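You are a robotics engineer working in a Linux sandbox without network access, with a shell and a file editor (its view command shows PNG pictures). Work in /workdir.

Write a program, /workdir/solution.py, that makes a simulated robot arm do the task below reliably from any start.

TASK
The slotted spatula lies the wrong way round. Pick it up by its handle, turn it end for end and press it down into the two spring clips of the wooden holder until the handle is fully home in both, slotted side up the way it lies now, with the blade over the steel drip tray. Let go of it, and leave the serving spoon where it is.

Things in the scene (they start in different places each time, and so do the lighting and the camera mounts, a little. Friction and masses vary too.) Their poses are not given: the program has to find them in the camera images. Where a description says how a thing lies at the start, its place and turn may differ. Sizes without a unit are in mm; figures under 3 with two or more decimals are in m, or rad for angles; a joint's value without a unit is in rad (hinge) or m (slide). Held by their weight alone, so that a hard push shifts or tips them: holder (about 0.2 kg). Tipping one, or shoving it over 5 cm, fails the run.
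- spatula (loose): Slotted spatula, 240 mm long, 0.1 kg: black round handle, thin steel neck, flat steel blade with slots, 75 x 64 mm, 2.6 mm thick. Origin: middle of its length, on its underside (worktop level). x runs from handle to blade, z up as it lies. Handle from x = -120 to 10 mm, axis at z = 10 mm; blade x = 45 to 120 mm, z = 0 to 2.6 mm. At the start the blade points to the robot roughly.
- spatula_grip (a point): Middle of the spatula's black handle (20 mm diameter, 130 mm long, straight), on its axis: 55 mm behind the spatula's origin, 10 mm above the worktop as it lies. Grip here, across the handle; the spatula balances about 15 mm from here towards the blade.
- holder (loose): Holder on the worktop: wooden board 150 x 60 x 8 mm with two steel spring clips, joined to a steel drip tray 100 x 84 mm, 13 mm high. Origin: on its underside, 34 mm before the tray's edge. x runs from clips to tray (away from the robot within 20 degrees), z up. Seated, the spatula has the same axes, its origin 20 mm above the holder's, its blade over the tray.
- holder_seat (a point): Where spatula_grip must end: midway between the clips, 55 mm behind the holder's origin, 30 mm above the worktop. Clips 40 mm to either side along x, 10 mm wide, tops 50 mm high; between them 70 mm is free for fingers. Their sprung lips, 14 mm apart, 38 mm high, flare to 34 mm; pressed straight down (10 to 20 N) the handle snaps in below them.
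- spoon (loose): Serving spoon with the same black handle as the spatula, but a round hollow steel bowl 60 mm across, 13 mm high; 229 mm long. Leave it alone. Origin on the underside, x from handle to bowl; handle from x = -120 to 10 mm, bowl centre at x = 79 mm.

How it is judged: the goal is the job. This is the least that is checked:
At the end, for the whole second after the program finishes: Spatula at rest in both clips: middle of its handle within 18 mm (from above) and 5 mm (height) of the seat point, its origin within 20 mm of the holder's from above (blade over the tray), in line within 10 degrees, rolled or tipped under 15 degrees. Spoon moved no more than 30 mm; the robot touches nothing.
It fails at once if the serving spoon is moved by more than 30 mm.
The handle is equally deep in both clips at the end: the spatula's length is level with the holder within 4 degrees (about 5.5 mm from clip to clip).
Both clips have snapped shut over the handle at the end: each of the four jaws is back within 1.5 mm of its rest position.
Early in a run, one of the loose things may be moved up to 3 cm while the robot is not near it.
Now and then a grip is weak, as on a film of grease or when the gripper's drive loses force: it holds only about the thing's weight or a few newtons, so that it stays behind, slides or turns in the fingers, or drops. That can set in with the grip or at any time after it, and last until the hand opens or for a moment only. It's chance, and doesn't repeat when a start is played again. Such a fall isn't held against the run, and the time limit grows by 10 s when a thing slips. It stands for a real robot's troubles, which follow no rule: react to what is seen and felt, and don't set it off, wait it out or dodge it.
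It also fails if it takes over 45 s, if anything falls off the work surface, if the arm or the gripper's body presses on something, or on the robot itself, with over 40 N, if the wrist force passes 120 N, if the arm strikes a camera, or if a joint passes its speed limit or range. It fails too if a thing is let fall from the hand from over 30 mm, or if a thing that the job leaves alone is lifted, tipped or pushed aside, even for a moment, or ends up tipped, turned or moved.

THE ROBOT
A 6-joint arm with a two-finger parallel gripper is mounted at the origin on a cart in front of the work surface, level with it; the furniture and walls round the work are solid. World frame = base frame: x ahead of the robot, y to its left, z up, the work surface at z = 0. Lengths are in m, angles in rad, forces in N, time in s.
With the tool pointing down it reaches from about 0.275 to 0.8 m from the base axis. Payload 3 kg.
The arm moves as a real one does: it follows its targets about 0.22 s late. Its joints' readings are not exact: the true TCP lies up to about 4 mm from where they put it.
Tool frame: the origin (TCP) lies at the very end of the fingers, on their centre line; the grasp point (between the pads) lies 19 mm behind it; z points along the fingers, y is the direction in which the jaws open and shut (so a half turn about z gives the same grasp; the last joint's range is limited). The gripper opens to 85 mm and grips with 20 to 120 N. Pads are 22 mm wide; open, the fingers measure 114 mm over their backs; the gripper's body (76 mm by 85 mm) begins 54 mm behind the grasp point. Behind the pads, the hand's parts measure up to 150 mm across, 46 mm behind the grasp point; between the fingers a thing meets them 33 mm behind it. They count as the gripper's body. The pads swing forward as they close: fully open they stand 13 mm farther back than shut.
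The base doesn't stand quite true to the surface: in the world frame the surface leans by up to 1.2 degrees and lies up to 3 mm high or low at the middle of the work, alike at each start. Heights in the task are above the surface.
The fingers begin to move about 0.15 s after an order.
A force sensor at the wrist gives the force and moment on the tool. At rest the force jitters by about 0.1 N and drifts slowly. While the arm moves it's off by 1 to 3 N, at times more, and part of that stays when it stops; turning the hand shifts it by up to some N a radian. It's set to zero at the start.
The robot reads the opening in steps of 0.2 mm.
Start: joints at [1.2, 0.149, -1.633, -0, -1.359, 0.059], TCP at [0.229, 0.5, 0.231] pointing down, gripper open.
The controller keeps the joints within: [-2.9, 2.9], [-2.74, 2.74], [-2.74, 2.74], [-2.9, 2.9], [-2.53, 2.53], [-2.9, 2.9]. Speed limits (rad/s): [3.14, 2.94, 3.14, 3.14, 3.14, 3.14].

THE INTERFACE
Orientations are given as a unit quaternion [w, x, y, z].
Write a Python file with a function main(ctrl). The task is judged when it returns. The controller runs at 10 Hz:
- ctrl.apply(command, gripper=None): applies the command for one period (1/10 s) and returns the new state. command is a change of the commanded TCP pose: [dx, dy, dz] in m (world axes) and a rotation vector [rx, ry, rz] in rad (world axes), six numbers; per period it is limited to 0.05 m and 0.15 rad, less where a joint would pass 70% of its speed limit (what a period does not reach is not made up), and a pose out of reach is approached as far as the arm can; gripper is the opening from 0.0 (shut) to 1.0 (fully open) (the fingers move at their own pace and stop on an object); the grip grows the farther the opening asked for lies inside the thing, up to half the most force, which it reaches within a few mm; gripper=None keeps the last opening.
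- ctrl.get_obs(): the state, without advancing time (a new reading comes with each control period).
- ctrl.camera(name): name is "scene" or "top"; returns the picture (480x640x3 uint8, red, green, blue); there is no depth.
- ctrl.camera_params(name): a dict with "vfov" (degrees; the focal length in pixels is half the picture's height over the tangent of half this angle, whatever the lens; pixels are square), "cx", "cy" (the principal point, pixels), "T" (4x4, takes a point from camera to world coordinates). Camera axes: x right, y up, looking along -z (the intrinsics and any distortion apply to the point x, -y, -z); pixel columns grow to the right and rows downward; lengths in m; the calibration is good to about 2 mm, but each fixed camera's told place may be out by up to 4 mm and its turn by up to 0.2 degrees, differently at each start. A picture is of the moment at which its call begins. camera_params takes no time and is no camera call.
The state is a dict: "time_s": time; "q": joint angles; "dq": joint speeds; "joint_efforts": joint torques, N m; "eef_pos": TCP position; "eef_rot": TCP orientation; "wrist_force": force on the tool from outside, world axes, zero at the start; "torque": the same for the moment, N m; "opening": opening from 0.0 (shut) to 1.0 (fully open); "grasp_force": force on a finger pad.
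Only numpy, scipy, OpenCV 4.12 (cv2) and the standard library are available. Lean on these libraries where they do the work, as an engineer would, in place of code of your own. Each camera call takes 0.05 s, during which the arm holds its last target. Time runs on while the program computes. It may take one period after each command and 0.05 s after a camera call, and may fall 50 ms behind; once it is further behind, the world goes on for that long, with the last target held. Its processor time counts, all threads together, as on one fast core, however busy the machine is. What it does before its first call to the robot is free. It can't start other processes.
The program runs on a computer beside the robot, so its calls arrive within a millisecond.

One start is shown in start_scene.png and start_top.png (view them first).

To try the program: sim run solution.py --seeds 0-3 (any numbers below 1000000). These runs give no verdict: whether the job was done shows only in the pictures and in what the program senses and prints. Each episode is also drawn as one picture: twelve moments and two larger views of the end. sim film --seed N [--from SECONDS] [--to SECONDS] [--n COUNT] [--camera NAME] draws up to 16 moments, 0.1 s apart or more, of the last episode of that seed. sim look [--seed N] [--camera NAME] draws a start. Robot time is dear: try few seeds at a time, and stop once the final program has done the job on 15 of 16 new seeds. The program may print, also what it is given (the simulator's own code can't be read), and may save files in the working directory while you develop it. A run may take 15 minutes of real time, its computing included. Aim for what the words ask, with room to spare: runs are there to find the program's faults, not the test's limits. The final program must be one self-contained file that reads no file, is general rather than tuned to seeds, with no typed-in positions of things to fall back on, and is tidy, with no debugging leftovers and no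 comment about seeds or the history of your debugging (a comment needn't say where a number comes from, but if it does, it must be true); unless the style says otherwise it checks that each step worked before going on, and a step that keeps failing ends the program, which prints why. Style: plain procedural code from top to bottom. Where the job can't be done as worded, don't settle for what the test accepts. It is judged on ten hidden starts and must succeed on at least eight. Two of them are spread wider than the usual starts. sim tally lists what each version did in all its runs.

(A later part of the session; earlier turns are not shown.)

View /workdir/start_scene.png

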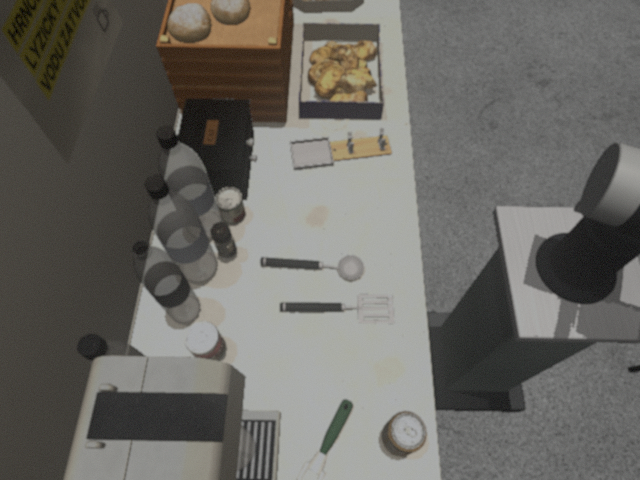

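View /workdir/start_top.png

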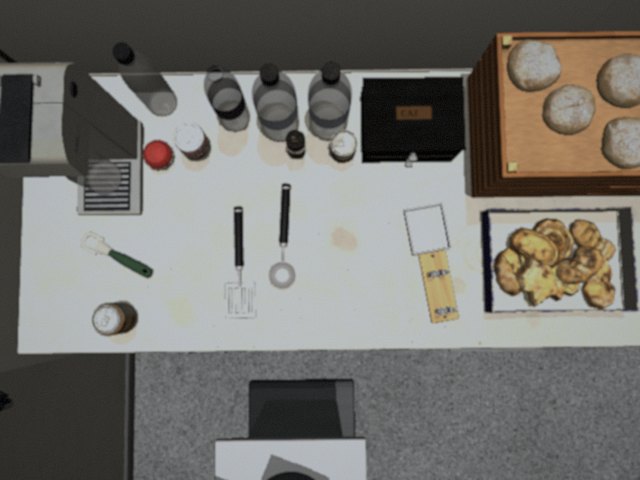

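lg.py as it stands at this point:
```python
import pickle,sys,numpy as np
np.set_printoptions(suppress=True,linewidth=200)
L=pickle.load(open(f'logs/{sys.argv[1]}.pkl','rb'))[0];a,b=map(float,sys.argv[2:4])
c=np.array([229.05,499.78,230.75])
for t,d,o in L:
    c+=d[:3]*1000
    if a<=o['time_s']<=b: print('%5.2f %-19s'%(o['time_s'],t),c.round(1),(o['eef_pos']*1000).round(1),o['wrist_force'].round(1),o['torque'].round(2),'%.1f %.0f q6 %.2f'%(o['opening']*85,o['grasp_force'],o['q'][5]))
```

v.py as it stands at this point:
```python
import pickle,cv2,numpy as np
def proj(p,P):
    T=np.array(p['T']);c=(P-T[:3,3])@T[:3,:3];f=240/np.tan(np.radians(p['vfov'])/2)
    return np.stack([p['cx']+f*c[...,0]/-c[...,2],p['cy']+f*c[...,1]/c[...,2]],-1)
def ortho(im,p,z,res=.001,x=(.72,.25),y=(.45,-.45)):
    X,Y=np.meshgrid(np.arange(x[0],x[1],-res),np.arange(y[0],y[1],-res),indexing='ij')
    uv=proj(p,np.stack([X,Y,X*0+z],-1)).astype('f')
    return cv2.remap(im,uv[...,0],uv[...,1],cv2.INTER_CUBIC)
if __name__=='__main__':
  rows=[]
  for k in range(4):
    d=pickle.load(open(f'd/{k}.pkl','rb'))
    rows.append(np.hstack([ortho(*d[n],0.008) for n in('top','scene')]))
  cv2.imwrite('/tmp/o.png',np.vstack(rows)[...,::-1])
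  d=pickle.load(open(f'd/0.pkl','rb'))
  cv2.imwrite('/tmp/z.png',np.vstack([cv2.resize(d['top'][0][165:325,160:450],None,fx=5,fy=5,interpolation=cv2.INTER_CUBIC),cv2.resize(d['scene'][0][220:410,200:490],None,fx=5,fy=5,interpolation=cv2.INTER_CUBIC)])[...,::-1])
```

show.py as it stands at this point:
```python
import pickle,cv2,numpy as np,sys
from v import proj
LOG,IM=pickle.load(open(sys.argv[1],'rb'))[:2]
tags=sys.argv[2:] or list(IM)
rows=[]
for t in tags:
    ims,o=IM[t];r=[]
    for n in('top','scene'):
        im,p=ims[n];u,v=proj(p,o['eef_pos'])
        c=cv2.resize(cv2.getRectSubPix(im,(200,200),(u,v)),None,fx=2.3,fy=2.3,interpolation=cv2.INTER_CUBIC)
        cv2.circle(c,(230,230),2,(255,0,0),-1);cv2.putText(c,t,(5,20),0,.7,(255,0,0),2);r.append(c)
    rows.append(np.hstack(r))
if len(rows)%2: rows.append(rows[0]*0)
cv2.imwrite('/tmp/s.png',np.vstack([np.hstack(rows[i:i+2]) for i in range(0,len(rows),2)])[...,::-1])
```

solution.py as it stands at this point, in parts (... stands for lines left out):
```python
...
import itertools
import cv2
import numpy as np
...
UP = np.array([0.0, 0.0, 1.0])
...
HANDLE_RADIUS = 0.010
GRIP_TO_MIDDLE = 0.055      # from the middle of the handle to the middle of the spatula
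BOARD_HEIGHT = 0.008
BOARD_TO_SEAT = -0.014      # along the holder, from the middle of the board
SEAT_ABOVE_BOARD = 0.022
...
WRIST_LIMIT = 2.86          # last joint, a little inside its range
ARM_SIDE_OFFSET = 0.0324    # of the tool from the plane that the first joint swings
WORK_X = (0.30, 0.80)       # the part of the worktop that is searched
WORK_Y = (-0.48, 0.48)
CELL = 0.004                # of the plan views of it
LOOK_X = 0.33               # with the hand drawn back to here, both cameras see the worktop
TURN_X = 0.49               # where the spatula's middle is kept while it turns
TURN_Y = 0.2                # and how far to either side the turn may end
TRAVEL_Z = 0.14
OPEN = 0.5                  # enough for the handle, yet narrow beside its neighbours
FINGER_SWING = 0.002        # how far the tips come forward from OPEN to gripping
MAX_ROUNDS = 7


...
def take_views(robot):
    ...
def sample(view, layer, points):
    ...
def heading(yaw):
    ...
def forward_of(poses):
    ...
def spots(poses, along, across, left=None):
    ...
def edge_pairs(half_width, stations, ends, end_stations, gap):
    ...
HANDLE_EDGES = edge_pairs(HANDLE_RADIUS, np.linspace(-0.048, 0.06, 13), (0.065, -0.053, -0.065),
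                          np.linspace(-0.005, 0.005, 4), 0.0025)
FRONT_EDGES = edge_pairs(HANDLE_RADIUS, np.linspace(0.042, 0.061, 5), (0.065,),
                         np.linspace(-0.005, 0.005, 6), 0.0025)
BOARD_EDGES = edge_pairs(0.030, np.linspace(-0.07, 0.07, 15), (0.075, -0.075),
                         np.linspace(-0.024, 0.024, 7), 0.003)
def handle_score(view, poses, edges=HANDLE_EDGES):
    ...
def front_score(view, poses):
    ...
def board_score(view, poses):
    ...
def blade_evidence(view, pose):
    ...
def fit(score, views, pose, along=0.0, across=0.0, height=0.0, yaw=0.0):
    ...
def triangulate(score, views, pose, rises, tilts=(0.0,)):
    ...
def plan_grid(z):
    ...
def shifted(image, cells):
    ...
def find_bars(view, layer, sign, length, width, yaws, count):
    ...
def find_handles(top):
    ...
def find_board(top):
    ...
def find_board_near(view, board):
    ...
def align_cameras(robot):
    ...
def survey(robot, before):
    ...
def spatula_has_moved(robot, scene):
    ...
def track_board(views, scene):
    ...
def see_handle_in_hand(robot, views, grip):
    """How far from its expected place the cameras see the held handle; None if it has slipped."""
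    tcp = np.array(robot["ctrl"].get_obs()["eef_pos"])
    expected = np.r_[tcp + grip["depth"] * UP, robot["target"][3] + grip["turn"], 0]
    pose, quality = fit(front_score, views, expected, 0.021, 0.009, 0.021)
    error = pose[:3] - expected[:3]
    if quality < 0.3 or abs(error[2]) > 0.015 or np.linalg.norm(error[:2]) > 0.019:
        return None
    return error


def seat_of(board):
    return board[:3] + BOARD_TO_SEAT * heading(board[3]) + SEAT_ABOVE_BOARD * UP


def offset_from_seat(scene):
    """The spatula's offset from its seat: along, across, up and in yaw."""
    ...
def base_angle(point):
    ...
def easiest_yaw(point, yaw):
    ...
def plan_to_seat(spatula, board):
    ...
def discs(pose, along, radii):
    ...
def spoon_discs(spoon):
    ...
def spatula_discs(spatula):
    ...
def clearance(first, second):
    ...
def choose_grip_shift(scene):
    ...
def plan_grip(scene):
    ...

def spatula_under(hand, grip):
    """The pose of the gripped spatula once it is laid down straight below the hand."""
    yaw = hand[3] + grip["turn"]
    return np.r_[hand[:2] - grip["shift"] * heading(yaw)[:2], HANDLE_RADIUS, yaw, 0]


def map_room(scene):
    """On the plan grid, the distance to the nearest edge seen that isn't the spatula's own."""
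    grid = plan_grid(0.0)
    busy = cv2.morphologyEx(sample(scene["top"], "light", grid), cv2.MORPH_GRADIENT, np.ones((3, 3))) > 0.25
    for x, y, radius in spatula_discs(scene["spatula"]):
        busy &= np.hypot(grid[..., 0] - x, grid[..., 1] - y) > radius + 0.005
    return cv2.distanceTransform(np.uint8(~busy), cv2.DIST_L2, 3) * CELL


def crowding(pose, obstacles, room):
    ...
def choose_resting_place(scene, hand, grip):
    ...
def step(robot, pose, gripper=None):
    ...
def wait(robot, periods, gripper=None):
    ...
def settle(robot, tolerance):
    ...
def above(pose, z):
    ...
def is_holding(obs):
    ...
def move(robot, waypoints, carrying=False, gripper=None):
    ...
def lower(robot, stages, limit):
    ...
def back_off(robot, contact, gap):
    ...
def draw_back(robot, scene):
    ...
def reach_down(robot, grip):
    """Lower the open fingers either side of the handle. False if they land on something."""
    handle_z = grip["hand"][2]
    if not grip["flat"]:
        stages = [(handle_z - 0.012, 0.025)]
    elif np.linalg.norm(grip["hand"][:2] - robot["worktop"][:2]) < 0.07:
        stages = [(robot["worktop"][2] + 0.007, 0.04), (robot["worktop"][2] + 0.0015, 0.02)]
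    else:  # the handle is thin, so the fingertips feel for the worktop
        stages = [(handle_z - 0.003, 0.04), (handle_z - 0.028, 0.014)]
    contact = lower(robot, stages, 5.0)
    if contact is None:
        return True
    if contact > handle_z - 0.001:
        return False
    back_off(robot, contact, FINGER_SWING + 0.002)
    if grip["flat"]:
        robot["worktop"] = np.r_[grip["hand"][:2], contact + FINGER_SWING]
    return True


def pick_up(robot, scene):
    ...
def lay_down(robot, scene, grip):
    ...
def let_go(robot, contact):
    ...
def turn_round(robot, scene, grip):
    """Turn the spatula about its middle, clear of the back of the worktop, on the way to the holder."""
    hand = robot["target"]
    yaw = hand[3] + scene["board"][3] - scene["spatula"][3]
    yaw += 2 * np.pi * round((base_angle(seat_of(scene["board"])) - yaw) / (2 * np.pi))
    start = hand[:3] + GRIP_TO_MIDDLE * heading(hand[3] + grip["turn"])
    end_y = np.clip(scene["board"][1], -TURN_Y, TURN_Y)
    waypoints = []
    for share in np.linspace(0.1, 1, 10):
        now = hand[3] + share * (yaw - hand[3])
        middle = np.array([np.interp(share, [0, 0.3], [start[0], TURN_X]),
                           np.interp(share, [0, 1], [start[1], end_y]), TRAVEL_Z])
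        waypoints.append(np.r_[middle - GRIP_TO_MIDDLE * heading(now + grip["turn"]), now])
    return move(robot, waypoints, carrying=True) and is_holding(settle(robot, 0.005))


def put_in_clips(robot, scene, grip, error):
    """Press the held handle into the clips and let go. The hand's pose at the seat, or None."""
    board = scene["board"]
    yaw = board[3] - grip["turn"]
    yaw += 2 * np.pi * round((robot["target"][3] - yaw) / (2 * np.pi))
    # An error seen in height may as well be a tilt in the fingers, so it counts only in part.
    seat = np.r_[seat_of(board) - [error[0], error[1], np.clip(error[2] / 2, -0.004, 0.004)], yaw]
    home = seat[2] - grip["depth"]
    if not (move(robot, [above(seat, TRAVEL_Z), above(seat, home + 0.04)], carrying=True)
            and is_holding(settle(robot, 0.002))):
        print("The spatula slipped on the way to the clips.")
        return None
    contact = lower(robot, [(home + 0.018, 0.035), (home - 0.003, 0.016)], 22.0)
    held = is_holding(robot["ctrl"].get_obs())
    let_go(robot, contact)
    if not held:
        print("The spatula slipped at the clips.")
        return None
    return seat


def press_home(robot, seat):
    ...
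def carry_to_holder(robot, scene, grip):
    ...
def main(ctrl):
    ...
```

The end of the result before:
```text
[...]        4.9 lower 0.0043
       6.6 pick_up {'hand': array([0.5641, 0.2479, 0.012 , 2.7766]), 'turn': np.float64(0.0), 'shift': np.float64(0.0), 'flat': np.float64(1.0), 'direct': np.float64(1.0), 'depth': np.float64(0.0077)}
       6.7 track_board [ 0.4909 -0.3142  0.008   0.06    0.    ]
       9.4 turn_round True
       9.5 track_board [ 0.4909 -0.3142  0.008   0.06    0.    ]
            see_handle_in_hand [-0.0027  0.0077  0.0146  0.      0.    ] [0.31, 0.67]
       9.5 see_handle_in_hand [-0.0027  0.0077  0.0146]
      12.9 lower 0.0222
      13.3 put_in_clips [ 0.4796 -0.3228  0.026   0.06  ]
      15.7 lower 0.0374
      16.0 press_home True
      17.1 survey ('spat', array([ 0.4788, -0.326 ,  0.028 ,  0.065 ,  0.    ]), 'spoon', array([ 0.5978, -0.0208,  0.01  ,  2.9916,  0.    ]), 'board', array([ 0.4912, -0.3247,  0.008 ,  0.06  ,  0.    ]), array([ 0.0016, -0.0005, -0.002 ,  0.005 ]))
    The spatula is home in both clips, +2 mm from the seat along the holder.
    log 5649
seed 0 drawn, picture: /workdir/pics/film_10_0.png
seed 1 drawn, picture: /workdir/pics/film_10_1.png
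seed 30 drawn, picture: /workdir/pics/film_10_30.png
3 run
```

```bash
cd /workdir; python3 lg.py 5649 11 13.4; python3 lg.py 5926 10 11.3;python3 lg.py 5926 17.5 19.4; python3 lg.py 3642 21.3 23.4; cat > show2.py <<'E'
import pickle,cv2,numpy as np,sys
from v import proj
rows=[]
for k in sys.argv[1:]:
    IM=pickle.load(open(f'logs/{k}.pkl','rb'))[1]
    ts=[t for t in IM if 'carry' in t][1::2]
    for t in ts:
        ims,o=IM[t];r=[]
        for n in('top','scene'):
            im,p=ims[n];u,v=proj(p,o['eef_pos']+[.05,0,0.008])
            c=cv2.resize(cv2.getRectSubPix(im,(150,150),(u,v)),None,fx=3,fy=3,interpolation=cv2.INTER_CUBIC)
            cv2.putText(c,k,(5,20),0,.7,(255,0,0),2);r.append(c)
        rows.append(np.hstack(r))
if len(rows)%2: rows.append(rows[0]*0)
cv2.imwrite('/tmp/s.png',np.vstack([np.hstack(rows[i:i+2]) for i in range(0,len(rows),2)])[...,::-1])
E
python3 show2.py 5649 5926 3642 3022
```

View /tmp/s.png

```text
11.07 put_in_cl/lower     [ 479.6 -322.8   54.8] [ 480.  -322.9   59.4] [-0.1  0.1 -0.8] [-0.    0.02 -0.01] 17.3 62 q6 -0.60
11.17 put_in_cl/lower     [ 479.6 -322.8   51.3] [ 480.  -322.9   58. ] [-0.2 -0.  -0.9] [-0.    0.02 -0.  ] 17.3 62 q6 -0.60
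11.27 put_in_cl/lower     [ 479.6 -322.8   47.8] [ 479.9 -322.8   55.2] [ 0.  -0.  -0.6] [ 0.02  0.03 -0.01] 17.3 62 q6 -0.60
11.37 put_in_cl/lower     [ 479.6 -322.8   44.3] [ 479.7 -322.7   51.9] [-0.3 -0.1 -0.4] [-0.    0.03  0.  ] 17.3 62 q6 -0.60
11.47 put_in_cl/lower     [ 479.6 -322.8   40.8] [ 479.6 -322.7   48.5] [-0.1  0.5  0.4] [ 0.13 -0.01  0.03] 17.3 63 q6 -0.60
11.57 put_in_cl/lower     [ 479.6 -322.8   37.3] [ 479.7 -322.7   45. ] [-0.1  0.4 -0.4] [ 0.12 -0.02  0.03] 17.3 63 q6 -0.60
11.67 put_in_cl/lower     [ 479.6 -322.8   36.3] [ 479.9 -322.8   42. ] [-0.3  3.4  7.4] [ 0.56 -0.27  0.13] 17.3 63 q6 -0.60
11.77 put_in_cl/lower     [ 479.6 -322.8   34.7] [ 480.1 -323.    39.4] [0.6 0.7 3.4] [-0.01 -0.2  -0.01] 17.3 63 q6 -0.60
11.87 put_in_cl/lower     [ 479.6 -322.8   33.1] [ 480.3 -323.1   37.7] [-0.6 -1.8  6.7] [-0.34 -0.08  0.1 ] 17.3 63 q6 -0.60
11.97 put_in_cl/lower     [ 479.6 -322.8   31.5] [ 480.5 -323.2   36.3] [0.3 0.4 7.8] [ 0.03 -0.07  0.06] 17.3 63 q6 -0.60
12.07 put_in_cl/lower     [ 479.6 -322.8   29.9] [ 480.5 -323.2   34.7] [0.5 0.3 8.2] [ 0.03 -0.01  0.07] 17.3 63 q6 -0.60
12.17 put_in_cl/lower     [ 479.6 -322.8   28.3] [ 480.4 -323.1   33. ] [ 0.5 -0.   6.3] [-0.01  0.04  0.08] 17.3 63 q6 -0.60
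12.27 put_in_cl/lower     [ 479.6 -322.8   26.7] [ 480.1 -323.    31.1] [ 0.1 -0.4  4.4] [-0.09  0.1   0.07] 17.3 63 q6 -0.60
12.37 put_in_cl/lower     [ 479.6 -322.8   25.1] [ 479.7 -322.8   29. ] [-0.  -0.6  0.4] [-0.16  0.14  0.02] 17.3 63 q6 -0.60
12.47 put_in_cl/lower     [ 479.6 -322.8   23.5] [ 479.2 -322.5   26.8] [-0.6 -0.3 -2. ] [-0.03  0.16  0.01] 17.3 62 q6 -0.60
12.57 put_in_cl/lower     [ 479.6 -322.8   21.9] [ 479.1 -322.4   25.1] [-0.   0.5 -1.4] [ 0.   -0.08  0.01] 17.3 62 q6 -0.60
12.67 put_in_cl/lower     [ 479.6 -322.8   20.3] [ 479.5 -322.6   23.9] [-0.4  0.7 -1. ] [ 0.03 -0.14  0.01] 17.3 62 q6 -0.60
12.77 put_in_cl/lower     [ 479.6 -322.8   18.7] [ 479.7 -322.8   22.8] [-1.8  0.6  6. ] [ 0.17 -0.03  0.03] 17.3 63 q6 -0.60
12.87 put_in_cl/lower     [ 479.6 -322.8   17.1] [ 479.9 -322.9   22.2] [-4.8  3.3 27.1] [0.61 0.42 0.01] 17.3 65 q6 -0.60
12.97 carry_to_/put_in_cl [ 479.6 -322.8   25.2] [ 479.9 -322.9   22.1] [-6.9  4.5 34.6] [0.88 0.79 0.02] 17.3 66 q6 -0.60
13.07 carry_to_/put_in_cl [ 479.6 -322.8   25.2] [ 479.9 -322.9   22.1] [-6.9  4.5 34.6] [0.88 0.79 0.02] 17.3 66 q6 -0.60
13.17 carry_to_/put_in_cl [ 479.6 -322.8   25.2] [ 479.7 -322.7   21.7] [-0.2  0.6 -0.6] [-0.  0.  0.] 23.3 0 q6 -0.60
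13.27 carry_to_/put_in_cl [ 479.6 -322.8   25.2] [ 479.7 -322.8   21.7] [-0.3 -0.  -0.2] [-0.01  0.01  0.01] 38.1 0 q6 -0.60
13.37 carry_to_/press_hom [ 479.6 -322.8   34.9] [ 479.5 -322.6   21.8] [-0.2  0.2 -0.5] [-0.02 -0.02 -0.01] 42.5 0 q6 -0.60
10.05 pick_up/lower       [ 519.3 -341.6    4. ] [ 519.4 -341.3   12.7] [0.8 1.1 0.7] [ 0.01  0.01 -0.02] 42.5 0 q6 2.61
10.15 pick_up/lower       [ 519.3 -341.6    0. ] [ 519.4 -341.3    8.7] [0.2 0.7 0.9] [ 0.    0.01 -0.01] 42.5 0 q6 2.61
10.25 pick_up/lower       [ 519.3 -341.6   -3. ] [ 519.4 -341.3    4.8] [0.2 0.9 0.5] [ 0.    0.   -0.01] 42.5 0 q6 2.61
10.35 pick_up/lower       [ 519.3 -341.6   -4.4] [ 519.4 -341.3    1.1] [0.3 0.6 0.3] [-0.   -0.01 -0.02] 42.5 0 q6 2.61
10.45 pick_up/lower       [ 519.3 -341.6   -5.8] [ 519.3 -341.2   -1.6] [0.1 1.  0.7] [ 0.   -0.   -0.01] 42.5 0 q6 2.61
10.55 pick_up/lower       [ 519.3 -341.6   -7.2] [ 519.3 -341.3   -3.5] [ 0.1  0.7 -0.2] [ 0.01  0.01 -0.02] 42.5 0 q6 2.61
10.65 pick_up/lower       [ 519.3 -341.6   -8.6] [ 519.4 -341.3   -4.2] [-2.6  4.1 24.8] [1.22 0.54 0.05] 42.5 12 q6 2.61
10.75 pick_up/back_off    [ 519.3 -341.6    3.8] [ 519.4 -341.3   -4.2] [-2.6  4.1 24.3] [1.2  0.56 0.05] 42.5 12 q6 2.61
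10.85 pick_up/back_off    [ 519.3 -341.6    3.8] [ 519.4 -341.3   -4.2] [-2.7  4.1 24.2] [1.21 0.58 0.06] 42.5 12 q6 2.61
10.95 pick_up/back_off    [ 519.3 -341.6    3.8] [ 519.3 -341.3   -4. ] [1.3 0.5 1.6] [-0.06 -0.22 -0.04] 42.5 1 q6 2.61
11.05 pick_up/back_off    [ 519.3 -341.6    3.8] [ 518.4 -340.7   -3.4] [-0.4  1.   0.2] [ 0.   -0.01 -0.01] 42.5 0 q6 2.61
11.15 pick_up/back_off    [ 519.3 -341.6   -0.2] [ 518.1 -340.5   -1.2] [ 0.2  0.8 -0.3] [ 0.01 -0.   -0.01] 42.5 0 q6 2.61
11.25 /pick_up            [ 519.3 -341.6   -0.2] [ 518.5 -340.8   -0. ] [0.1 0.8 0.2] [ 0.   -0.01 -0.01] 42.5 0 q6 2.61
17.55 put_in_cl/lower     [ 418.3 -126.9   39. ] [ 418.3 -126.5   43.2] [-0.2  0.3 -1.7] [0.   0.02 0.  ] 17.5 59 q6 -0.49
17.65 put_in_cl/lower     [ 418.3 -126.9   37.4] [ 418.5 -126.6   41.4] [-0.5 -0.5 -0.7] [-0.07  0.02  0.02] 17.5 59 q6 -0.49
17.75 put_in_cl/lower     [ 418.3 -126.9   35.8] [ 418.8 -126.6   40. ] [-0.7  0.3  4.5] [-0.02  0.14 -0.01] 17.5 59 q6 -0.49
17.85 put_in_cl/lower     [ 418.3 -126.9   34.2] [ 419.1 -126.7   38.8] [-0.5  1.   8.4] [ 0.12  0.17 -0.  ] 17.5 60 q6 -0.49
17.95 put_in_cl/lower     [ 418.3 -126.9   32.6] [ 419.3 -126.7   37.4] [-0.9  1.5  9. ] [ 0.23  0.14 -0.02] 17.5 60 q6 -0.49
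18.05 put_in_cl/lower     [ 418.3 -126.9   31. ] [ 419.3 -126.7   35.8] [-0.6  1.8  8.3] [ 0.28  0.12 -0.02] 17.5 60 q6 -0.49
18.15 put_in_cl/lower     [ 418.3 -126.9   29.4] [ 419.2 -126.7   34.1] [-0.3  1.5  6. ] [ 0.26  0.06 -0.02] 17.5 59 q6 -0.49
18.25 put_in_cl/lower     [ 418.3 -126.9   27.8] [ 419.  -126.7   32.2] [-0.1  1.   3.4] [ 0.21  0.01 -0.02] 17.5 59 q6 -0.49
18.35 put_in_cl/lower     [ 418.3 -126.9   26.2] [ 418.6 -126.6   30.1] [ 0.1  0.5 -0.4] [ 0.07 -0.07 -0.02] 17.5 59 q6 -0.49
18.45 put_in_cl/lower     [ 418.3 -126.9   24.6] [ 418.1 -126.5   28.1] [-0.6  0.3 -4.3] [ 0.02 -0.03 -0.01] 17.5 59 q6 -0.49
18.55 put_in_cl/lower     [ 418.3 -126.9   23. ] [ 417.9 -126.4   26.5] [-0.6  0.1 -2.7] [-0.02  0.08  0.  ] 17.5 59 q6 -0.49
18.65 put_in_cl/lower     [ 418.3 -126.9   21.4] [ 418.2 -126.5   25. ] [-0.3  0.1 -3.2] [-0.02  0.07  0.  ] 17.5 59 q6 -0.49
18.75 put_in_cl/lower     [ 418.3 -126.9   19.8] [ 418.4 -126.5   23.7] [-3.7  1.3 17.8] [ 0.28  0.77 -0.01] 17.5 61 q6 -0.49
18.85 put_in_cl/lower     [ 418.3 -126.9   19.6] [ 418.4 -126.6   23.4] [-6.7  3.  41.7] [ 0.57  1.35 -0.01] 17.5 64 q6 -0.49
18.95 carry_to_/put_in_cl [ 418.3 -126.9   26.4] [ 418.4 -126.6   23.4] [-8.2  3.4 49.6] [0.7  1.63 0.01] 17.5 64 q6 -0.49
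19.05 carry_to_/put_in_cl [ 418.3 -126.9   26.4] [ 418.4 -126.6   23.4] [-8.2  3.5 49.6] [0.69 1.63 0.  ] 17.5 64 q6 -0.49
19.15 carry_to_/put_in_cl [ 418.3 -126.9   26.4] [ 418.2 -126.5   23. ] [-1.1 -0.6 -1.3] [-0.01  0.05  0.01] 23.6 0 q6 -0.49
19.25 carry_to_/put_in_cl [ 418.3 -126.9   26.4] [ 418.2 -126.5   23. ] [ 0.4 -0.2  0.9] [ 0.   -0.03 -0.01] 38.3 0 q6 -0.49
19.35 carry_to_/press_hom [ 418.3 -126.9   36.9] [ 417.6 -126.4   23.3] [-0.   0.  -0.5] [-0.   -0.03  0.  ] 42.5 0 q6 -0.49
21.30 put_in_cl/lower     [ 484.9 -258.6   41.5] [ 485.  -258.5   49.1] [ 0.2  0.1 -0.9] [-0.    0.01 -0.02] 17.5 59 q6 -0.14
21.40 put_in_cl/lower     [ 484.9 -258.6   40.5] [ 485.  -258.5   45.7] [ 0.7 -0.1 -0.8] [-0.03 -0.02 -0.01] 17.5 59 q6 -0.14
21.50 put_in_cl/lower     [ 484.9 -258.6   38.9] [ 484.9 -258.5   43. ] [ 0.5 -0.5 -1.1] [-0.   -0.01  0.  ] 17.5 59 q6 -0.14
21.60 put_in_cl/lower     [ 484.9 -258.6   37.3] [ 485.  -258.5   41.2] [ 0.7 -0.5 -0.7] [-0.01 -0.01  0.  ] 17.5 59 q6 -0.14
21.70 put_in_cl/lower     [ 484.9 -258.6   35.7] [ 485.1 -258.6   39.7] [ 0.  -1.7  0.7] [-0.17  0.11  0.02] 17.5 59 q6 -0.14
21.80 put_in_cl/lower     [ 484.9 -258.6   34.1] [ 485.1 -258.6   38.1] [ 0.7 -0.7  1.9] [-0.05  0.09  0.01] 17.5 59 q6 -0.14
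21.90 put_in_cl/lower     [ 484.9 -258.6   32.5] [ 485.3 -258.7   36.9] [0.2 0.3 7.2] [0.18 0.11 0.02] 17.5 60 q6 -0.14
22.00 put_in_cl/lower     [ 484.9 -258.6   30.9] [ 485.7 -258.9   35.7] [-0.2  0.3  9.7] [0.13 0.1  0.01] 17.5 60 q6 -0.14
22.10 put_in_cl/lower     [ 484.9 -258.6   29.3] [ 486.  -259.    34.4] [ 0.4  0.1 10.2] [ 0.14 -0.02 -0.  ] 17.5 60 q6 -0.14
22.20 put_in_cl/lower     [ 484.9 -258.6   27.7] [ 486.1 -259.1   32.8] [0.8 0.5 8.4] [ 0.14 -0.11 -0.  ] 17.5 60 q6 -0.14
22.30 put_in_cl/lower     [ 484.9 -258.6   26.1] [ 486.1 -259.    31. ] [1.2 0.7 6.4] [ 0.13 -0.21 -0.01] 17.5 60 q6 -0.14
22.40 put_in_cl/lower     [ 484.9 -258.6   24.5] [ 485.8 -258.9   29.1] [1.2 0.6 3.3] [ 0.12 -0.25 -0.  ] 17.5 59 q6 -0.14
22.50 put_in_cl/lower     [ 484.9 -258.6   22.9] [ 485.3 -258.7   26.9] [ 1.  -0.5 -0.1] [-0.03 -0.2   0.01] 17.5 59 q6 -0.14
22.60 put_in_cl/lower     [ 484.9 -258.6   21.3] [ 484.6 -258.3   24.7] [-0.4 -0.4 -1.9] [ 0.05  0.19 -0.01] 17.5 59 q6 -0.14
22.70 put_in_cl/lower     [ 484.9 -258.6   19.7] [ 484.4 -258.3   23. ] [ 0.5 -0.5 -2.6] [-0.    0.05 -0.01] 17.5 59 q6 -0.14
22.80 put_in_cl/lower     [ 484.9 -258.6   19.5] [ 484.8 -258.4   21.7] [ 1.2 -0.3 -0.5] [ 0.08  0.05 -0.03] 17.5 59 q6 -0.14
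22.90 put_in_cl/lower     [ 484.9 -258.6   19.5] [ 484.9 -258.5   21.3] [-0.5  1.3 13.4] [ 0.38  0.39 -0.01] 17.5 60 q6 -0.14
23.00 put_in_cl/lower     [ 484.9 -258.6   19.5] [ 484.9 -258.5   21.3] [-0.5  1.3 13.4] [ 0.4   0.39 -0.03] 17.5 60 q6 -0.14
23.10 put_in_cl/lower     [ 484.9 -258.6   19.5] [ 484.9 -258.5   21.3] [-2.5  2.3 14.3] [ 0.56  0.76 -0.02] 17.5 60 q6 -0.14
23.20 carry_to_/put_in_cl [ 484.9 -258.6   19.5] [ 484.9 -258.5   21.3] [-2.5  2.2 14.3] [ 0.57  0.77 -0.02] 17.5 60 q6 -0.14
23.30 carry_to_/put_in_cl [ 484.9 -258.6   19.5] [ 485.2 -258.6   21. ] [ 0.8 -0.5  0.8] [-0.02 -0.03 -0.  ] 23.6 0 q6 -0.14
23.40 carry_to_/put_in_cl [ 484.9 -258.6   19.5] [ 485.4 -258.7   20.2] [ 0.6 -0.6  0.2] [-0.02 -0.02 -0.  ] 38.3 0 q6 -0.14
```

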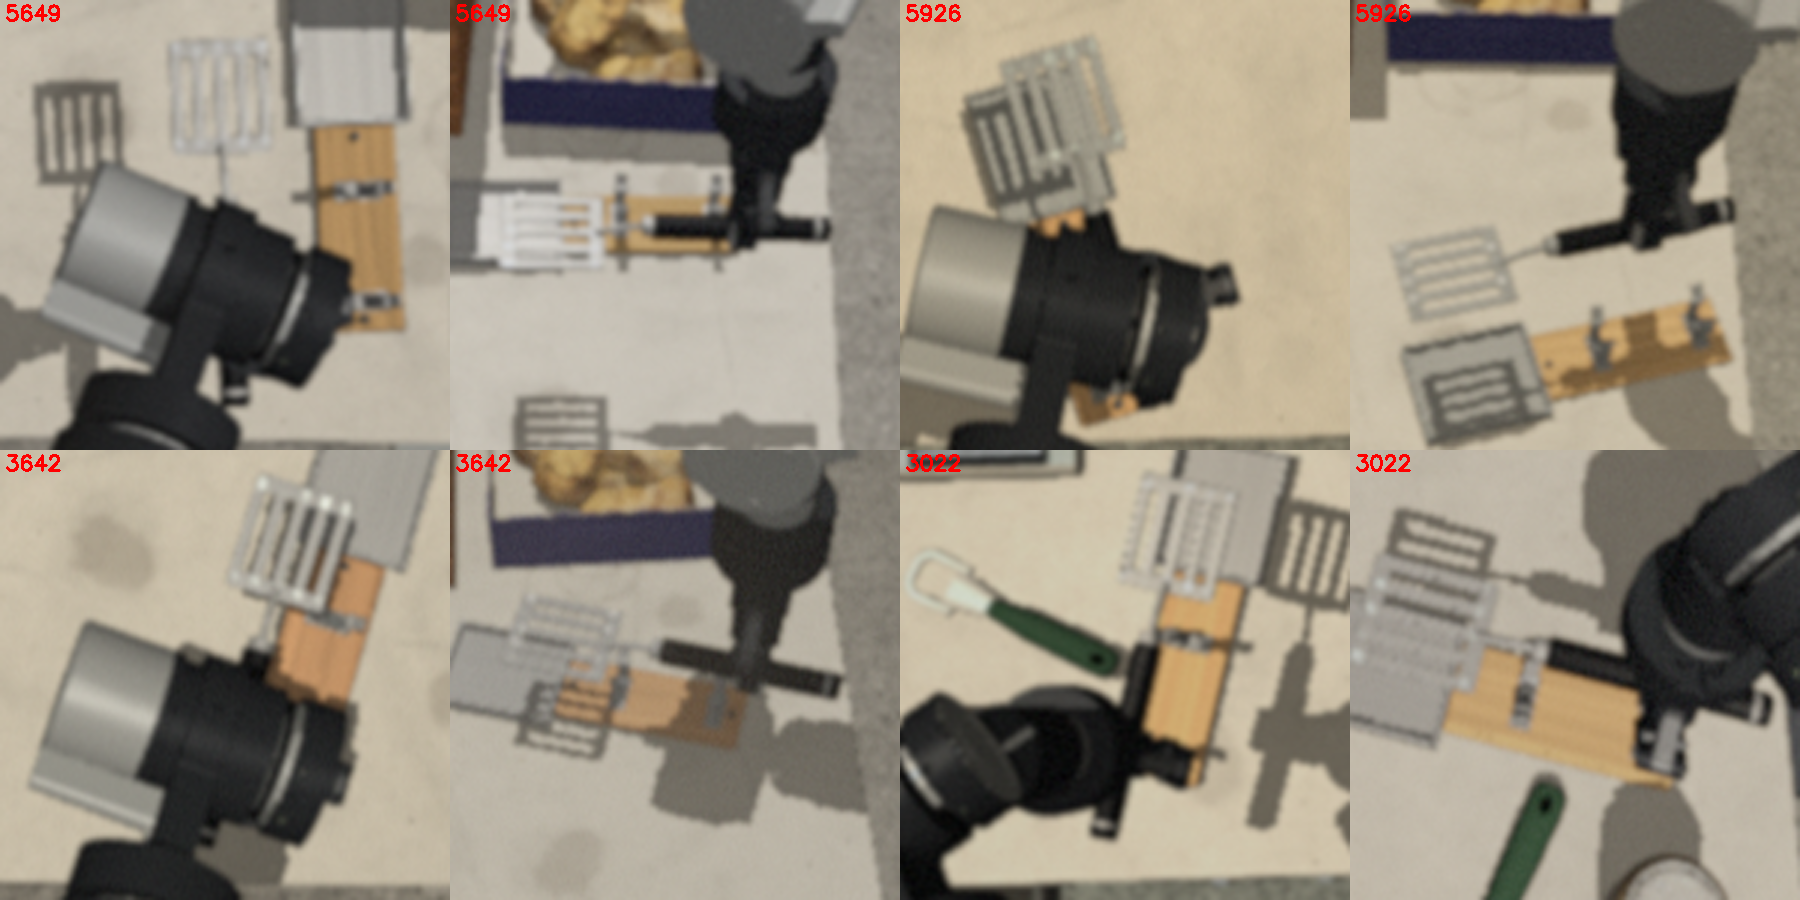

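```bash
cd /workdir; cat > ed.py <<'E'
s=open('solution.py').read()
def rep(a,b,new):
    global s
    i=s.index(a); j=s.index(b,i) if b else len(s)
    s=s[:i]+new+s[j:]
def sub(a,b):
    global s
    assert s.count(a)==1,a
    s=s.replace(a,b)
def save(): open('solution.py','w').write(s)
E
python3 - <<'E'
from ed import *
rep("    pose, quality = fit(front_score","def seat_of",'''    pose = fit(front_score, views, expected, 0.021, 0.009, 0.042)[0]
    quality = min(front_score(view, pose[None])[0] for view in views)
    if quality < 0.38:  # the scene camera alone still shows a slide or a tilt
        pose, quality = fit(front_score, views[1:], expected, 0.021, 0.0, 0.042)
    error = pose[:3] - expected[:3]
    if quality < 0.38 or abs(error[2]) > 0.015 or np.linalg.norm(error[:2]) > 0.019:
        return None
    return error


''')
sub("TURN_Y = 0.2                # and how far to either side the turn may end","TURN_END_Y = (-0.02, 0.22)  # where the wrist then hides the handle's front from neither camera")
sub('''    end_y = np.clip(scene["board"][1], -TURN_Y, TURN_Y)
''','''    end_y = choose_turn_end(scene)
''')
sub("def map_room",'''def choose_turn_end(scene):
    """The y at which to end the turn: near the holder, but not above the spoon."""
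    board = scene["board"]
    rated = []
    for y in np.linspace(*TURN_END_Y, 13):
        pose = np.r_[[TURN_X, y, 0] - GRIP_TO_MIDDLE * heading(board[3]), board[3], 0]
        gap = clearance(spatula_discs(pose), spoon_discs(scene["spoon"]))
        rated.append((abs(y - board[1]) + 5 * max(0.04 - gap, 0), y))
    return min(rated)[1]


def map_room''')
sub("(home - 0.003, 0.016)], 22.0)","(home + 0.002, 0.016)], 22.0)")
sub("[(handle_z - 0.003, 0.04)","[(handle_z, 0.04)")
save()
E
cat solution.py hook.py > dev.py; sim run dev.py --seeds 3,5,6,11,15,25 | grep -v spatula_has_moved | sed 's/array//g; s/np.float64//g'
```

```text
seed 3: ran (31.06 s, 1.26 s of it while the program computed)
  peaks (forces smoothed over 0.04 s; joint_speed as a share of its limit): {'wrist_N': 30.62, 'joint_speed': 0.48}
  printed:
       0.7 align_cameras [0.0015 0.0006 0.    ]
       0.9 survey ('spat', ([ 0.6227, -0.2429,  0.006 ,  2.6596,  0.0305]), 'spoon', ([0.5462, 0.1451, 0.01  , 3.0415, 0.0307]), 'board', ([ 0.5022, -0.0707,  0.008 ,  0.05  ,  0.    ]), ([ 0.1257, -0.178 , -0.024 ,  2.6096]))
       3.2 survey ('spat', ([ 0.6226, -0.2429,  0.006 ,  2.6616,  0.    ]), 'spoon', ([0.5462, 0.1451, 0.01  , 3.0415, 0.0307]), 'board', ([ 0.5022, -0.0707,  0.008 ,  0.05  ,  0.    ]), ([ 0.1256, -0.178 , -0.024 ,  2.6116]))
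       6.8 lower -0.0036
       8.3 pick_up {'hand': ([ 0.6226, -0.2429,  0.006 , -0.48  ]), 'turn': (3.1416), 'shift': (0.0), 'flat': (1.0), 'direct': (0.0), 'depth': (0.0067)}
       8.4 choose_resting_place [ 0.6246 -0.2484  0.14    0.12  ]
      11.6 lower 0.0015
      12.0 lay_down [ 0.6246 -0.2484  0.0045  0.12  ]
      13.6 survey ('spat', ([ 0.6223, -0.2554,  0.004 , -3.0366,  0.    ]), 'spoon', ([0.5462, 0.1451, 0.01  , 3.0415, 0.0307]), 'board', ([ 0.5022, -0.0707,  0.008 ,  0.05  ,  0.    ]), ([ 0.1248, -0.1905, -0.026 , -3.0866]))
      17.5 lower None
      18.7 pick_up {'hand': ([ 0.6223, -0.2554,  0.004 , -3.0366]), 'turn': (0.0), 'shift': (0.0), 'flat': (1.0), 'direct': (1.0), 'depth': (0.0076)}
      18.8 track_board [ 0.5022 -0.0707  0.008   0.05    0.    ]
      21.7 turn_round True
      21.8 track_board [ 0.5022 -0.0707  0.008   0.05    0.    ]
            see_handle_in_hand [ 0.0022 -0.0066 -0.0026  0.      0.    ] [0.73, 0.67]
      21.8 see_handle_in_hand [ 0.0022 -0.0066 -0.0026]
      25.2 lower None
      25.5 put_in_clips [ 0.486  -0.0648  0.0313  0.05  ]
      28.1 lower 0.0411
      28.4 press_home True
      29.8 survey ('spat', ([ 0.4898, -0.0699,  0.028 ,  0.01  ,  0.    ]), 'spoon', ([0.5462, 0.1451, 0.01  , 3.0415, 0.0307]), 'board', ([ 0.5017, -0.0696,  0.008 ,  0.01  ,  0.    ]), ([ 0.0021, -0.0002, -0.002 ,  0.    ]))
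    The spatula is home in both clips, +2 mm from the seat along the holder.
    log 7514
seed 5: ran (23.45 s, 0.65 s of it while the program computed)
  peaks (forces smoothed over 0.04 s; joint_speed as a share of its limit): {'wrist_N': 30.71, 'joint_speed': 0.58}
  printed:
       0.2 align_cameras [ 0.0018 -0.0013  0.    ]
       0.6 survey ('spat', ([0.5681, 0.2572, 0.01  , 3.1366, 0.    ]), 'spoon', ([ 0.577 , -0.0706,  0.008 ,  3.0567,  0.0306]), 'board', ([ 0.4983, -0.2142,  0.008 , -0.13  ,  0.    ]), ([ 0.0221,  0.4765, -0.02  , -3.0166]))
       2.0 survey ('spat', ([0.5681, 0.2572, 0.01  , 3.1366, 0.    ]), 'spoon', ([ 0.5769, -0.0706,  0.008 ,  3.0566,  0.    ]), 'board', ([ 0.4983, -0.2142,  0.008 , -0.13  ,  0.    ]), ([ 0.0221,  0.4765, -0.02  , -3.0166]))
    The spatula has been moved.
       3.8 pick_up None
       5.5 survey ('spat', ([ 0.5871,  0.2434,  0.01  , -3.1416,  0.    ]), 'spoon', ([ 0.577 , -0.0706,  0.008 ,  3.0567,  0.0306]), 'board', ([ 0.4983, -0.2142,  0.008 , -0.13  ,  0.    ]), ([ 0.0427,  0.4653, -0.02  , -3.0116]))
       8.7 lower 0.0041
      10.4 pick_up {'hand': ([0.5871, 0.2434, 0.01  , 3.1416]), 'turn': (-6.2832), 'shift': (0.0), 'flat': (1.0), 'direct': (1.0), 'depth': (0.0079)}
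      10.5 track_board [ 0.4983 -0.2142  0.008  -0.13    0.    ]
      13.5 turn_round True
      13.6 track_board [ 0.4983 -0.2142  0.008  -0.13    0.    ]
            see_handle_in_hand [ 0.0044 -0.0036 -0.0004  0.      0.    ] [0.77, 0.71]
      13.6 see_handle_in_hand [ 0.0044 -0.0036 -0.0004]
      17.7 lower None
      18.0 put_in_clips [ 0.48   -0.2088  0.0302 -0.13  ]
      20.7 lower 0.039
      21.0 press_home True
      22.1 survey ('spat', ([ 0.484 , -0.2119,  0.028 , -0.15  ,  0.    ]), 'spoon', ([ 0.577 , -0.0706,  0.008 ,  3.0567,  0.0306]), 'board', ([ 0.4976, -0.2141,  0.008 , -0.15  ,  0.    ]), ([ 0.0003,  0.0001, -0.002 ,  0.    ]))
    The spatula is home in both clips, +0 mm from the seat along the holder.
    log 3567
seed 6: ran (21.09 s, 0.79 s of it while the program computed)
  peaks (forces smoothed over 0.04 s; joint_speed as a share of its limit): {'wrist_N': 33.08, 'joint_speed': 0.46}
  printed:
       0.3 align_cameras [0.0009 0.0001 0.    ]
       0.8 survey ('spat', ([0.6863, 0.1504, 0.01  , 3.0766, 0.    ]), 'spoon', ([ 0.6538, -0.0297,  0.01  , -3.0016,  0.    ]), 'board', ([ 0.4278, -0.3368,  0.008 , -0.075 ,  0.    ]), ([ 0.2352,  0.5052, -0.02  , -3.1316]))
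       2.3 survey ('spat', ([0.6861, 0.1503, 0.01  , 3.0766, 0.    ]), 'spoon', ([ 0.6538, -0.0297,  0.01  , -3.0016,  0.    ]), 'board', ([ 0.4278, -0.3368,  0.008 , -0.07  ,  0.    ]), ([ 0.2376,  0.5039, -0.02  , -3.1366]))
       5.8 lower 0.002
       7.6 pick_up {'hand': ([ 0.6861,  0.1503,  0.01  , -0.065 ]), 'turn': (3.1416), 'shift': (0.0), 'flat': (1.0), 'direct': (1.0), 'depth': (0.0075)}
       7.7 track_board [ 0.4278 -0.3368  0.008  -0.07    0.    ]
      10.3 turn_round True
      10.4 track_board [ 0.4278 -0.3368  0.008  -0.07    0.    ]
            see_handle_in_hand [ 0.0055 -0.003   0.0008  0.      0.    ] [0.58, 0.55]
      10.4 see_handle_in_hand [ 0.0055 -0.003   0.0008]
      14.9 lower None
      15.2 put_in_clips [ 0.4084 -0.3328  0.0296 -3.2116]
      18.0 lower 0.0377
      18.3 press_home True
      19.8 survey ('spat', ([0.5487, 0.3727, 0.012 , 1.415 , 0.    ]), 'spoon', ([ 0.6538, -0.0297,  0.01  , -3.0016,  0.    ]), 'board', ([ 0.4274, -0.3382,  0.008 , -0.095 ,  0.    ]), ([ 0.0674,  0.7193, -0.018 ,  1.51  ]))
    Stopping: the handle was felt to go home, but isn't seen in the clips.
    log 160
seed 11: ran (20.45 s, 0.75 s of it while the program computed)
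  peaks (forces smoothed over 0.04 s; joint_speed as a share of its limit): {'wrist_N': 40.05, 'joint_speed': 0.51}
  printed:
       0.5 align_cameras [ 0.0008 -0.0011  0.    ]
       0.8 survey ('spat', ([ 0.6451, -0.1343,  0.008 ,  2.8663,  0.0306]), 'spoon', ([ 0.5173, -0.0371,  0.01  ,  3.0016,  0.    ]), 'board', ([ 0.4708,  0.1863,  0.01  , -0.285 ,  0.    ]), ([ 0.2714, -0.2587, -0.024 , -3.1319]))
       2.8 survey ('spat', ([ 0.6512, -0.1554,  0.006 ,  2.8658,  0.0305]), 'spoon', ([ 0.5173, -0.0371,  0.01  ,  3.0016,  0.    ]), 'board', ([ 0.4708,  0.1863,  0.01  , -0.29  ,  0.    ]), ([ 0.2846, -0.2759, -0.026 , -3.1274]))
       6.3 lower -0.0024
       8.1 pick_up {'hand': ([ 0.6512, -0.1554,  0.006 , -0.2758]), 'turn': (3.1416), 'shift': (0.0), 'flat': (1.0), 'direct': (1.0), 'depth': (0.0067)}
       8.2 track_board [ 0.4708  0.1863  0.01   -0.29    0.    ]
      11.1 turn_round True
      11.2 track_board [ 0.4708  0.1863  0.01   -0.29    0.    ]
            see_handle_in_hand [-0.0074 -0.0025 -0.003   0.      0.    ] [0.78, 0.75]
      11.2 see_handle_in_hand [-0.0074 -0.0025 -0.003 ]
      14.5 lower None
      14.8 put_in_clips [0.4648 0.1928 0.0335 2.8516]
      17.3 lower 0.045
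      17.6 press_home True
      19.1 survey ('spat', ([ 0.4592,  0.191 ,  0.032 , -0.32  ,  0.    ]), 'spoon', ([ 0.5173, -0.0371,  0.01  ,  3.0016,  0.    ]), 'board', ([ 0.4711,  0.1874,  0.01  , -0.32  ,  0.    ]), ([ 0.0015, -0.0004, -0.    ,  0.    ]))
    The spatula is home in both clips, +2 mm from the seat along the holder.
    log 1517
seed 15: ran (20.45 s, 0.75 s of it while the program computed)
  peaks (forces smoothed over 0.04 s; joint_speed as a share of its limit): {'wrist_N': 31.43, 'joint_speed': 0.57}
  printed:
       0.5 align_cameras [-0.001  -0.0017  0.    ]
       0.7 survey ('spat', ([ 0.5986, -0.1058,  0.006 ,  3.1066,  0.    ]), 'spoon', ([ 0.6154,  0.0146,  0.01  , -2.7716,  0.    ]), 'board', ([ 0.6155,  0.204 ,  0.011 , -0.275 ,  0.    ]), ([ 0.0818, -0.3027, -0.027 , -2.9016]))
       2.7 survey ('spat', ([ 0.5862, -0.1294,  0.006 ,  3.1016,  0.    ]), 'spoon', ([ 0.6154,  0.0146,  0.01  , -2.7716,  0.    ]), 'board', ([ 0.6155,  0.204 ,  0.011 , -0.275 ,  0.    ]), ([ 0.0763, -0.3289, -0.027 , -2.9066]))
       6.1 lower -0.0015
       7.8 pick_up {'hand': ([ 0.5862, -0.1294,  0.006 , -0.04  ]), 'turn': (3.1416), 'shift': (0.0), 'flat': (1.0), 'direct': (1.0), 'depth': (0.0074)}
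       7.9 track_board [ 0.6155  0.204   0.011  -0.275   0.    ]
      10.7 turn_round True
      10.8 track_board [ 0.6155  0.204   0.011  -0.275   0.    ]
            see_handle_in_hand [-0.0018  0.0005 -0.0008  0.      0.    ] [0.63, 0.72]
      10.8 see_handle_in_hand [-0.0018  0.0005 -0.0008]
      14.6 lower None
      14.9 put_in_clips [0.6038 0.2073 0.0334 2.8666]
      17.4 lower 0.0444
      17.7 press_home True
      19.1 survey ('spat', ([ 0.6026,  0.2072,  0.03  , -0.285 ,  0.    ]), 'spoon', ([ 0.6154,  0.0146,  0.01  , -2.7716,  0.    ]), 'board', ([ 0.6147,  0.2038,  0.011 , -0.285 ,  0.    ]), ([ 0.0015, -0.0001, -0.003 ,  0.    ]))
    The spatula is home in both clips, +1 mm from the seat along the holder.
    log 5430
seed 25: ran (40.65 s, 1.15 s of it while the program computed)
  peaks (forces smoothed over 0.04 s; joint_speed as a share of its limit): {'wrist_N': 41.75, 'joint_speed': 0.47}
  printed:
       0.5 align_cameras [-0.0019 -0.0006  0.    ]
       0.8 survey ('spat', ([ 0.5371, -0.0028,  0.01  , -2.8221, -0.0308]), 'spoon', ([ 0.5862,  0.1337,  0.01  , -3.1207, -0.0308]), 'board', ([ 0.518 , -0.2347,  0.006 , -0.075 ,  0.    ]), ([ 0.0157,  0.2326, -0.018 , -2.7471]))
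       2.6 survey ('spat', ([ 0.5372, -0.0028,  0.01  , -2.8266,  0.    ]), 'spoon', ([ 0.586 ,  0.1337,  0.01  , -3.1166,  0.    ]), 'board', ([ 0.518 , -0.2347,  0.006 , -0.075 ,  0.    ]), ([ 0.0158,  0.2326, -0.018 , -2.7516]))
       5.8 lower 0.0007
    The spatula did not come up with the hand.
       7.2 pick_up None
       8.7 survey ('spat', ([ 0.5379, -0.0044,  0.01  , -2.8316,  0.    ]), 'spoon', ([ 0.586 ,  0.1337,  0.01  , -3.1166,  0.    ]), 'board', ([ 0.5037, -0.2148,  0.006 , -0.075 ,  0.    ]), ([ 0.0324,  0.2123, -0.018 , -2.7566]))
      11.6 lower None
      12.5 pick_up {'hand': ([ 0.5379, -0.0044,  0.01  ,  0.31  ]), 'turn': (-3.1416), 'shift': (0.0), 'flat': (1.0), 'direct': (0.0), 'depth': (0.0077)}
      12.5 choose_resting_place [ 0.5393 -0.0056  0.14    0.46  ]
    The spatula slipped on the way to being laid down.
      12.9 lay_down [ 0.5379 -0.0044  0.1138  0.31  ]
      14.1 survey ('spat', ([ 0.5415, -0.0057,  0.01  , -2.8321, -0.0308]), 'spoon', ([ 0.5862,  0.1337,  0.01  , -3.1207, -0.0308]), 'board', ([ 0.5036, -0.2152,  0.006 , -0.075 ,  0.    ]), ([ 0.036 ,  0.2117, -0.018 , -2.7571]))
      17.0 lower None
      17.9 pick_up {'hand': ([ 0.5415, -0.0057,  0.01  ,  0.3095]), 'turn': (-3.1416), 'shift': (0.0), 'flat': (1.0), 'direct': (0.0), 'depth': (0.0077)}
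      18.0 choose_resting_place [ 0.5393 -0.0056  0.14    0.4595]
      20.9 lower 0.0049
      21.3 lay_down [ 0.5393 -0.0056  0.0079  0.4595]
      23.0 survey ('spat', ([ 0.5401, -0.0076,  0.01  , -2.6917, -0.0308]), 'spoon', ([ 0.5862,  0.1337,  0.01  , -3.1207, -0.0308]), 'board', ([ 0.5037, -0.2148,  0.006 , -0.075 ,  0.    ]), ([ 0.0348,  0.2093, -0.018 , -2.6167]))
      27.0 lower None
      28.2 pick_up {'hand': ([ 0.5401, -0.0076,  0.01  , -2.6917]), 'turn': (0.0), 'shift': (0.0), 'flat': (1.0), 'direct': (1.0), 'depth': (0.0077)}
      28.3 track_board [ 0.5037 -0.2148  0.006  -0.075   0.    ]
      30.9 turn_round True
      31.0 track_board [ 0.5037 -0.2148  0.006  -0.075   0.    ]
            see_handle_in_hand [-0.0104 -0.0034 -0.0026  0.      0.    ] [0.59, 0.76]
      31.0 see_handle_in_hand [-0.0104 -0.0034 -0.0026]
      34.9 lower None
      35.2 put_in_clips [ 0.5001 -0.2104  0.0293 -0.075 ]
      37.9 lower 0.0388
      38.2 press_home True
      39.4 survey ('spat', ([ 0.4901, -0.2154,  0.022 , -0.085 ,  0.    ]), 'spoon', ([ 0.5865,  0.134 ,  0.008 , -3.1166,  0.    ]), 'board', ([ 0.5033, -0.2151,  0.006 , -0.085 ,  0.    ]), ([ 0.0009, -0.0014, -0.006 ,  0.    ]))
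    The spatula is home in both clips, +1 mm from the seat along the holder.
    log 3271
seed 3 drawn, picture: /workdir/pics/film_16_3.png
seed 5 drawn, picture: /workdir/pics/film_16_5.png
seed 6 drawn, picture: /workdir/pics/film_16_6.png
seed 11 drawn, picture: /workdir/pics/film_16_11.png
seed 15 drawn, picture: /workdir/pics/film_16_15.png
seed 25 drawn, picture: /workdir/pics/film_16_25.png
6 run
```

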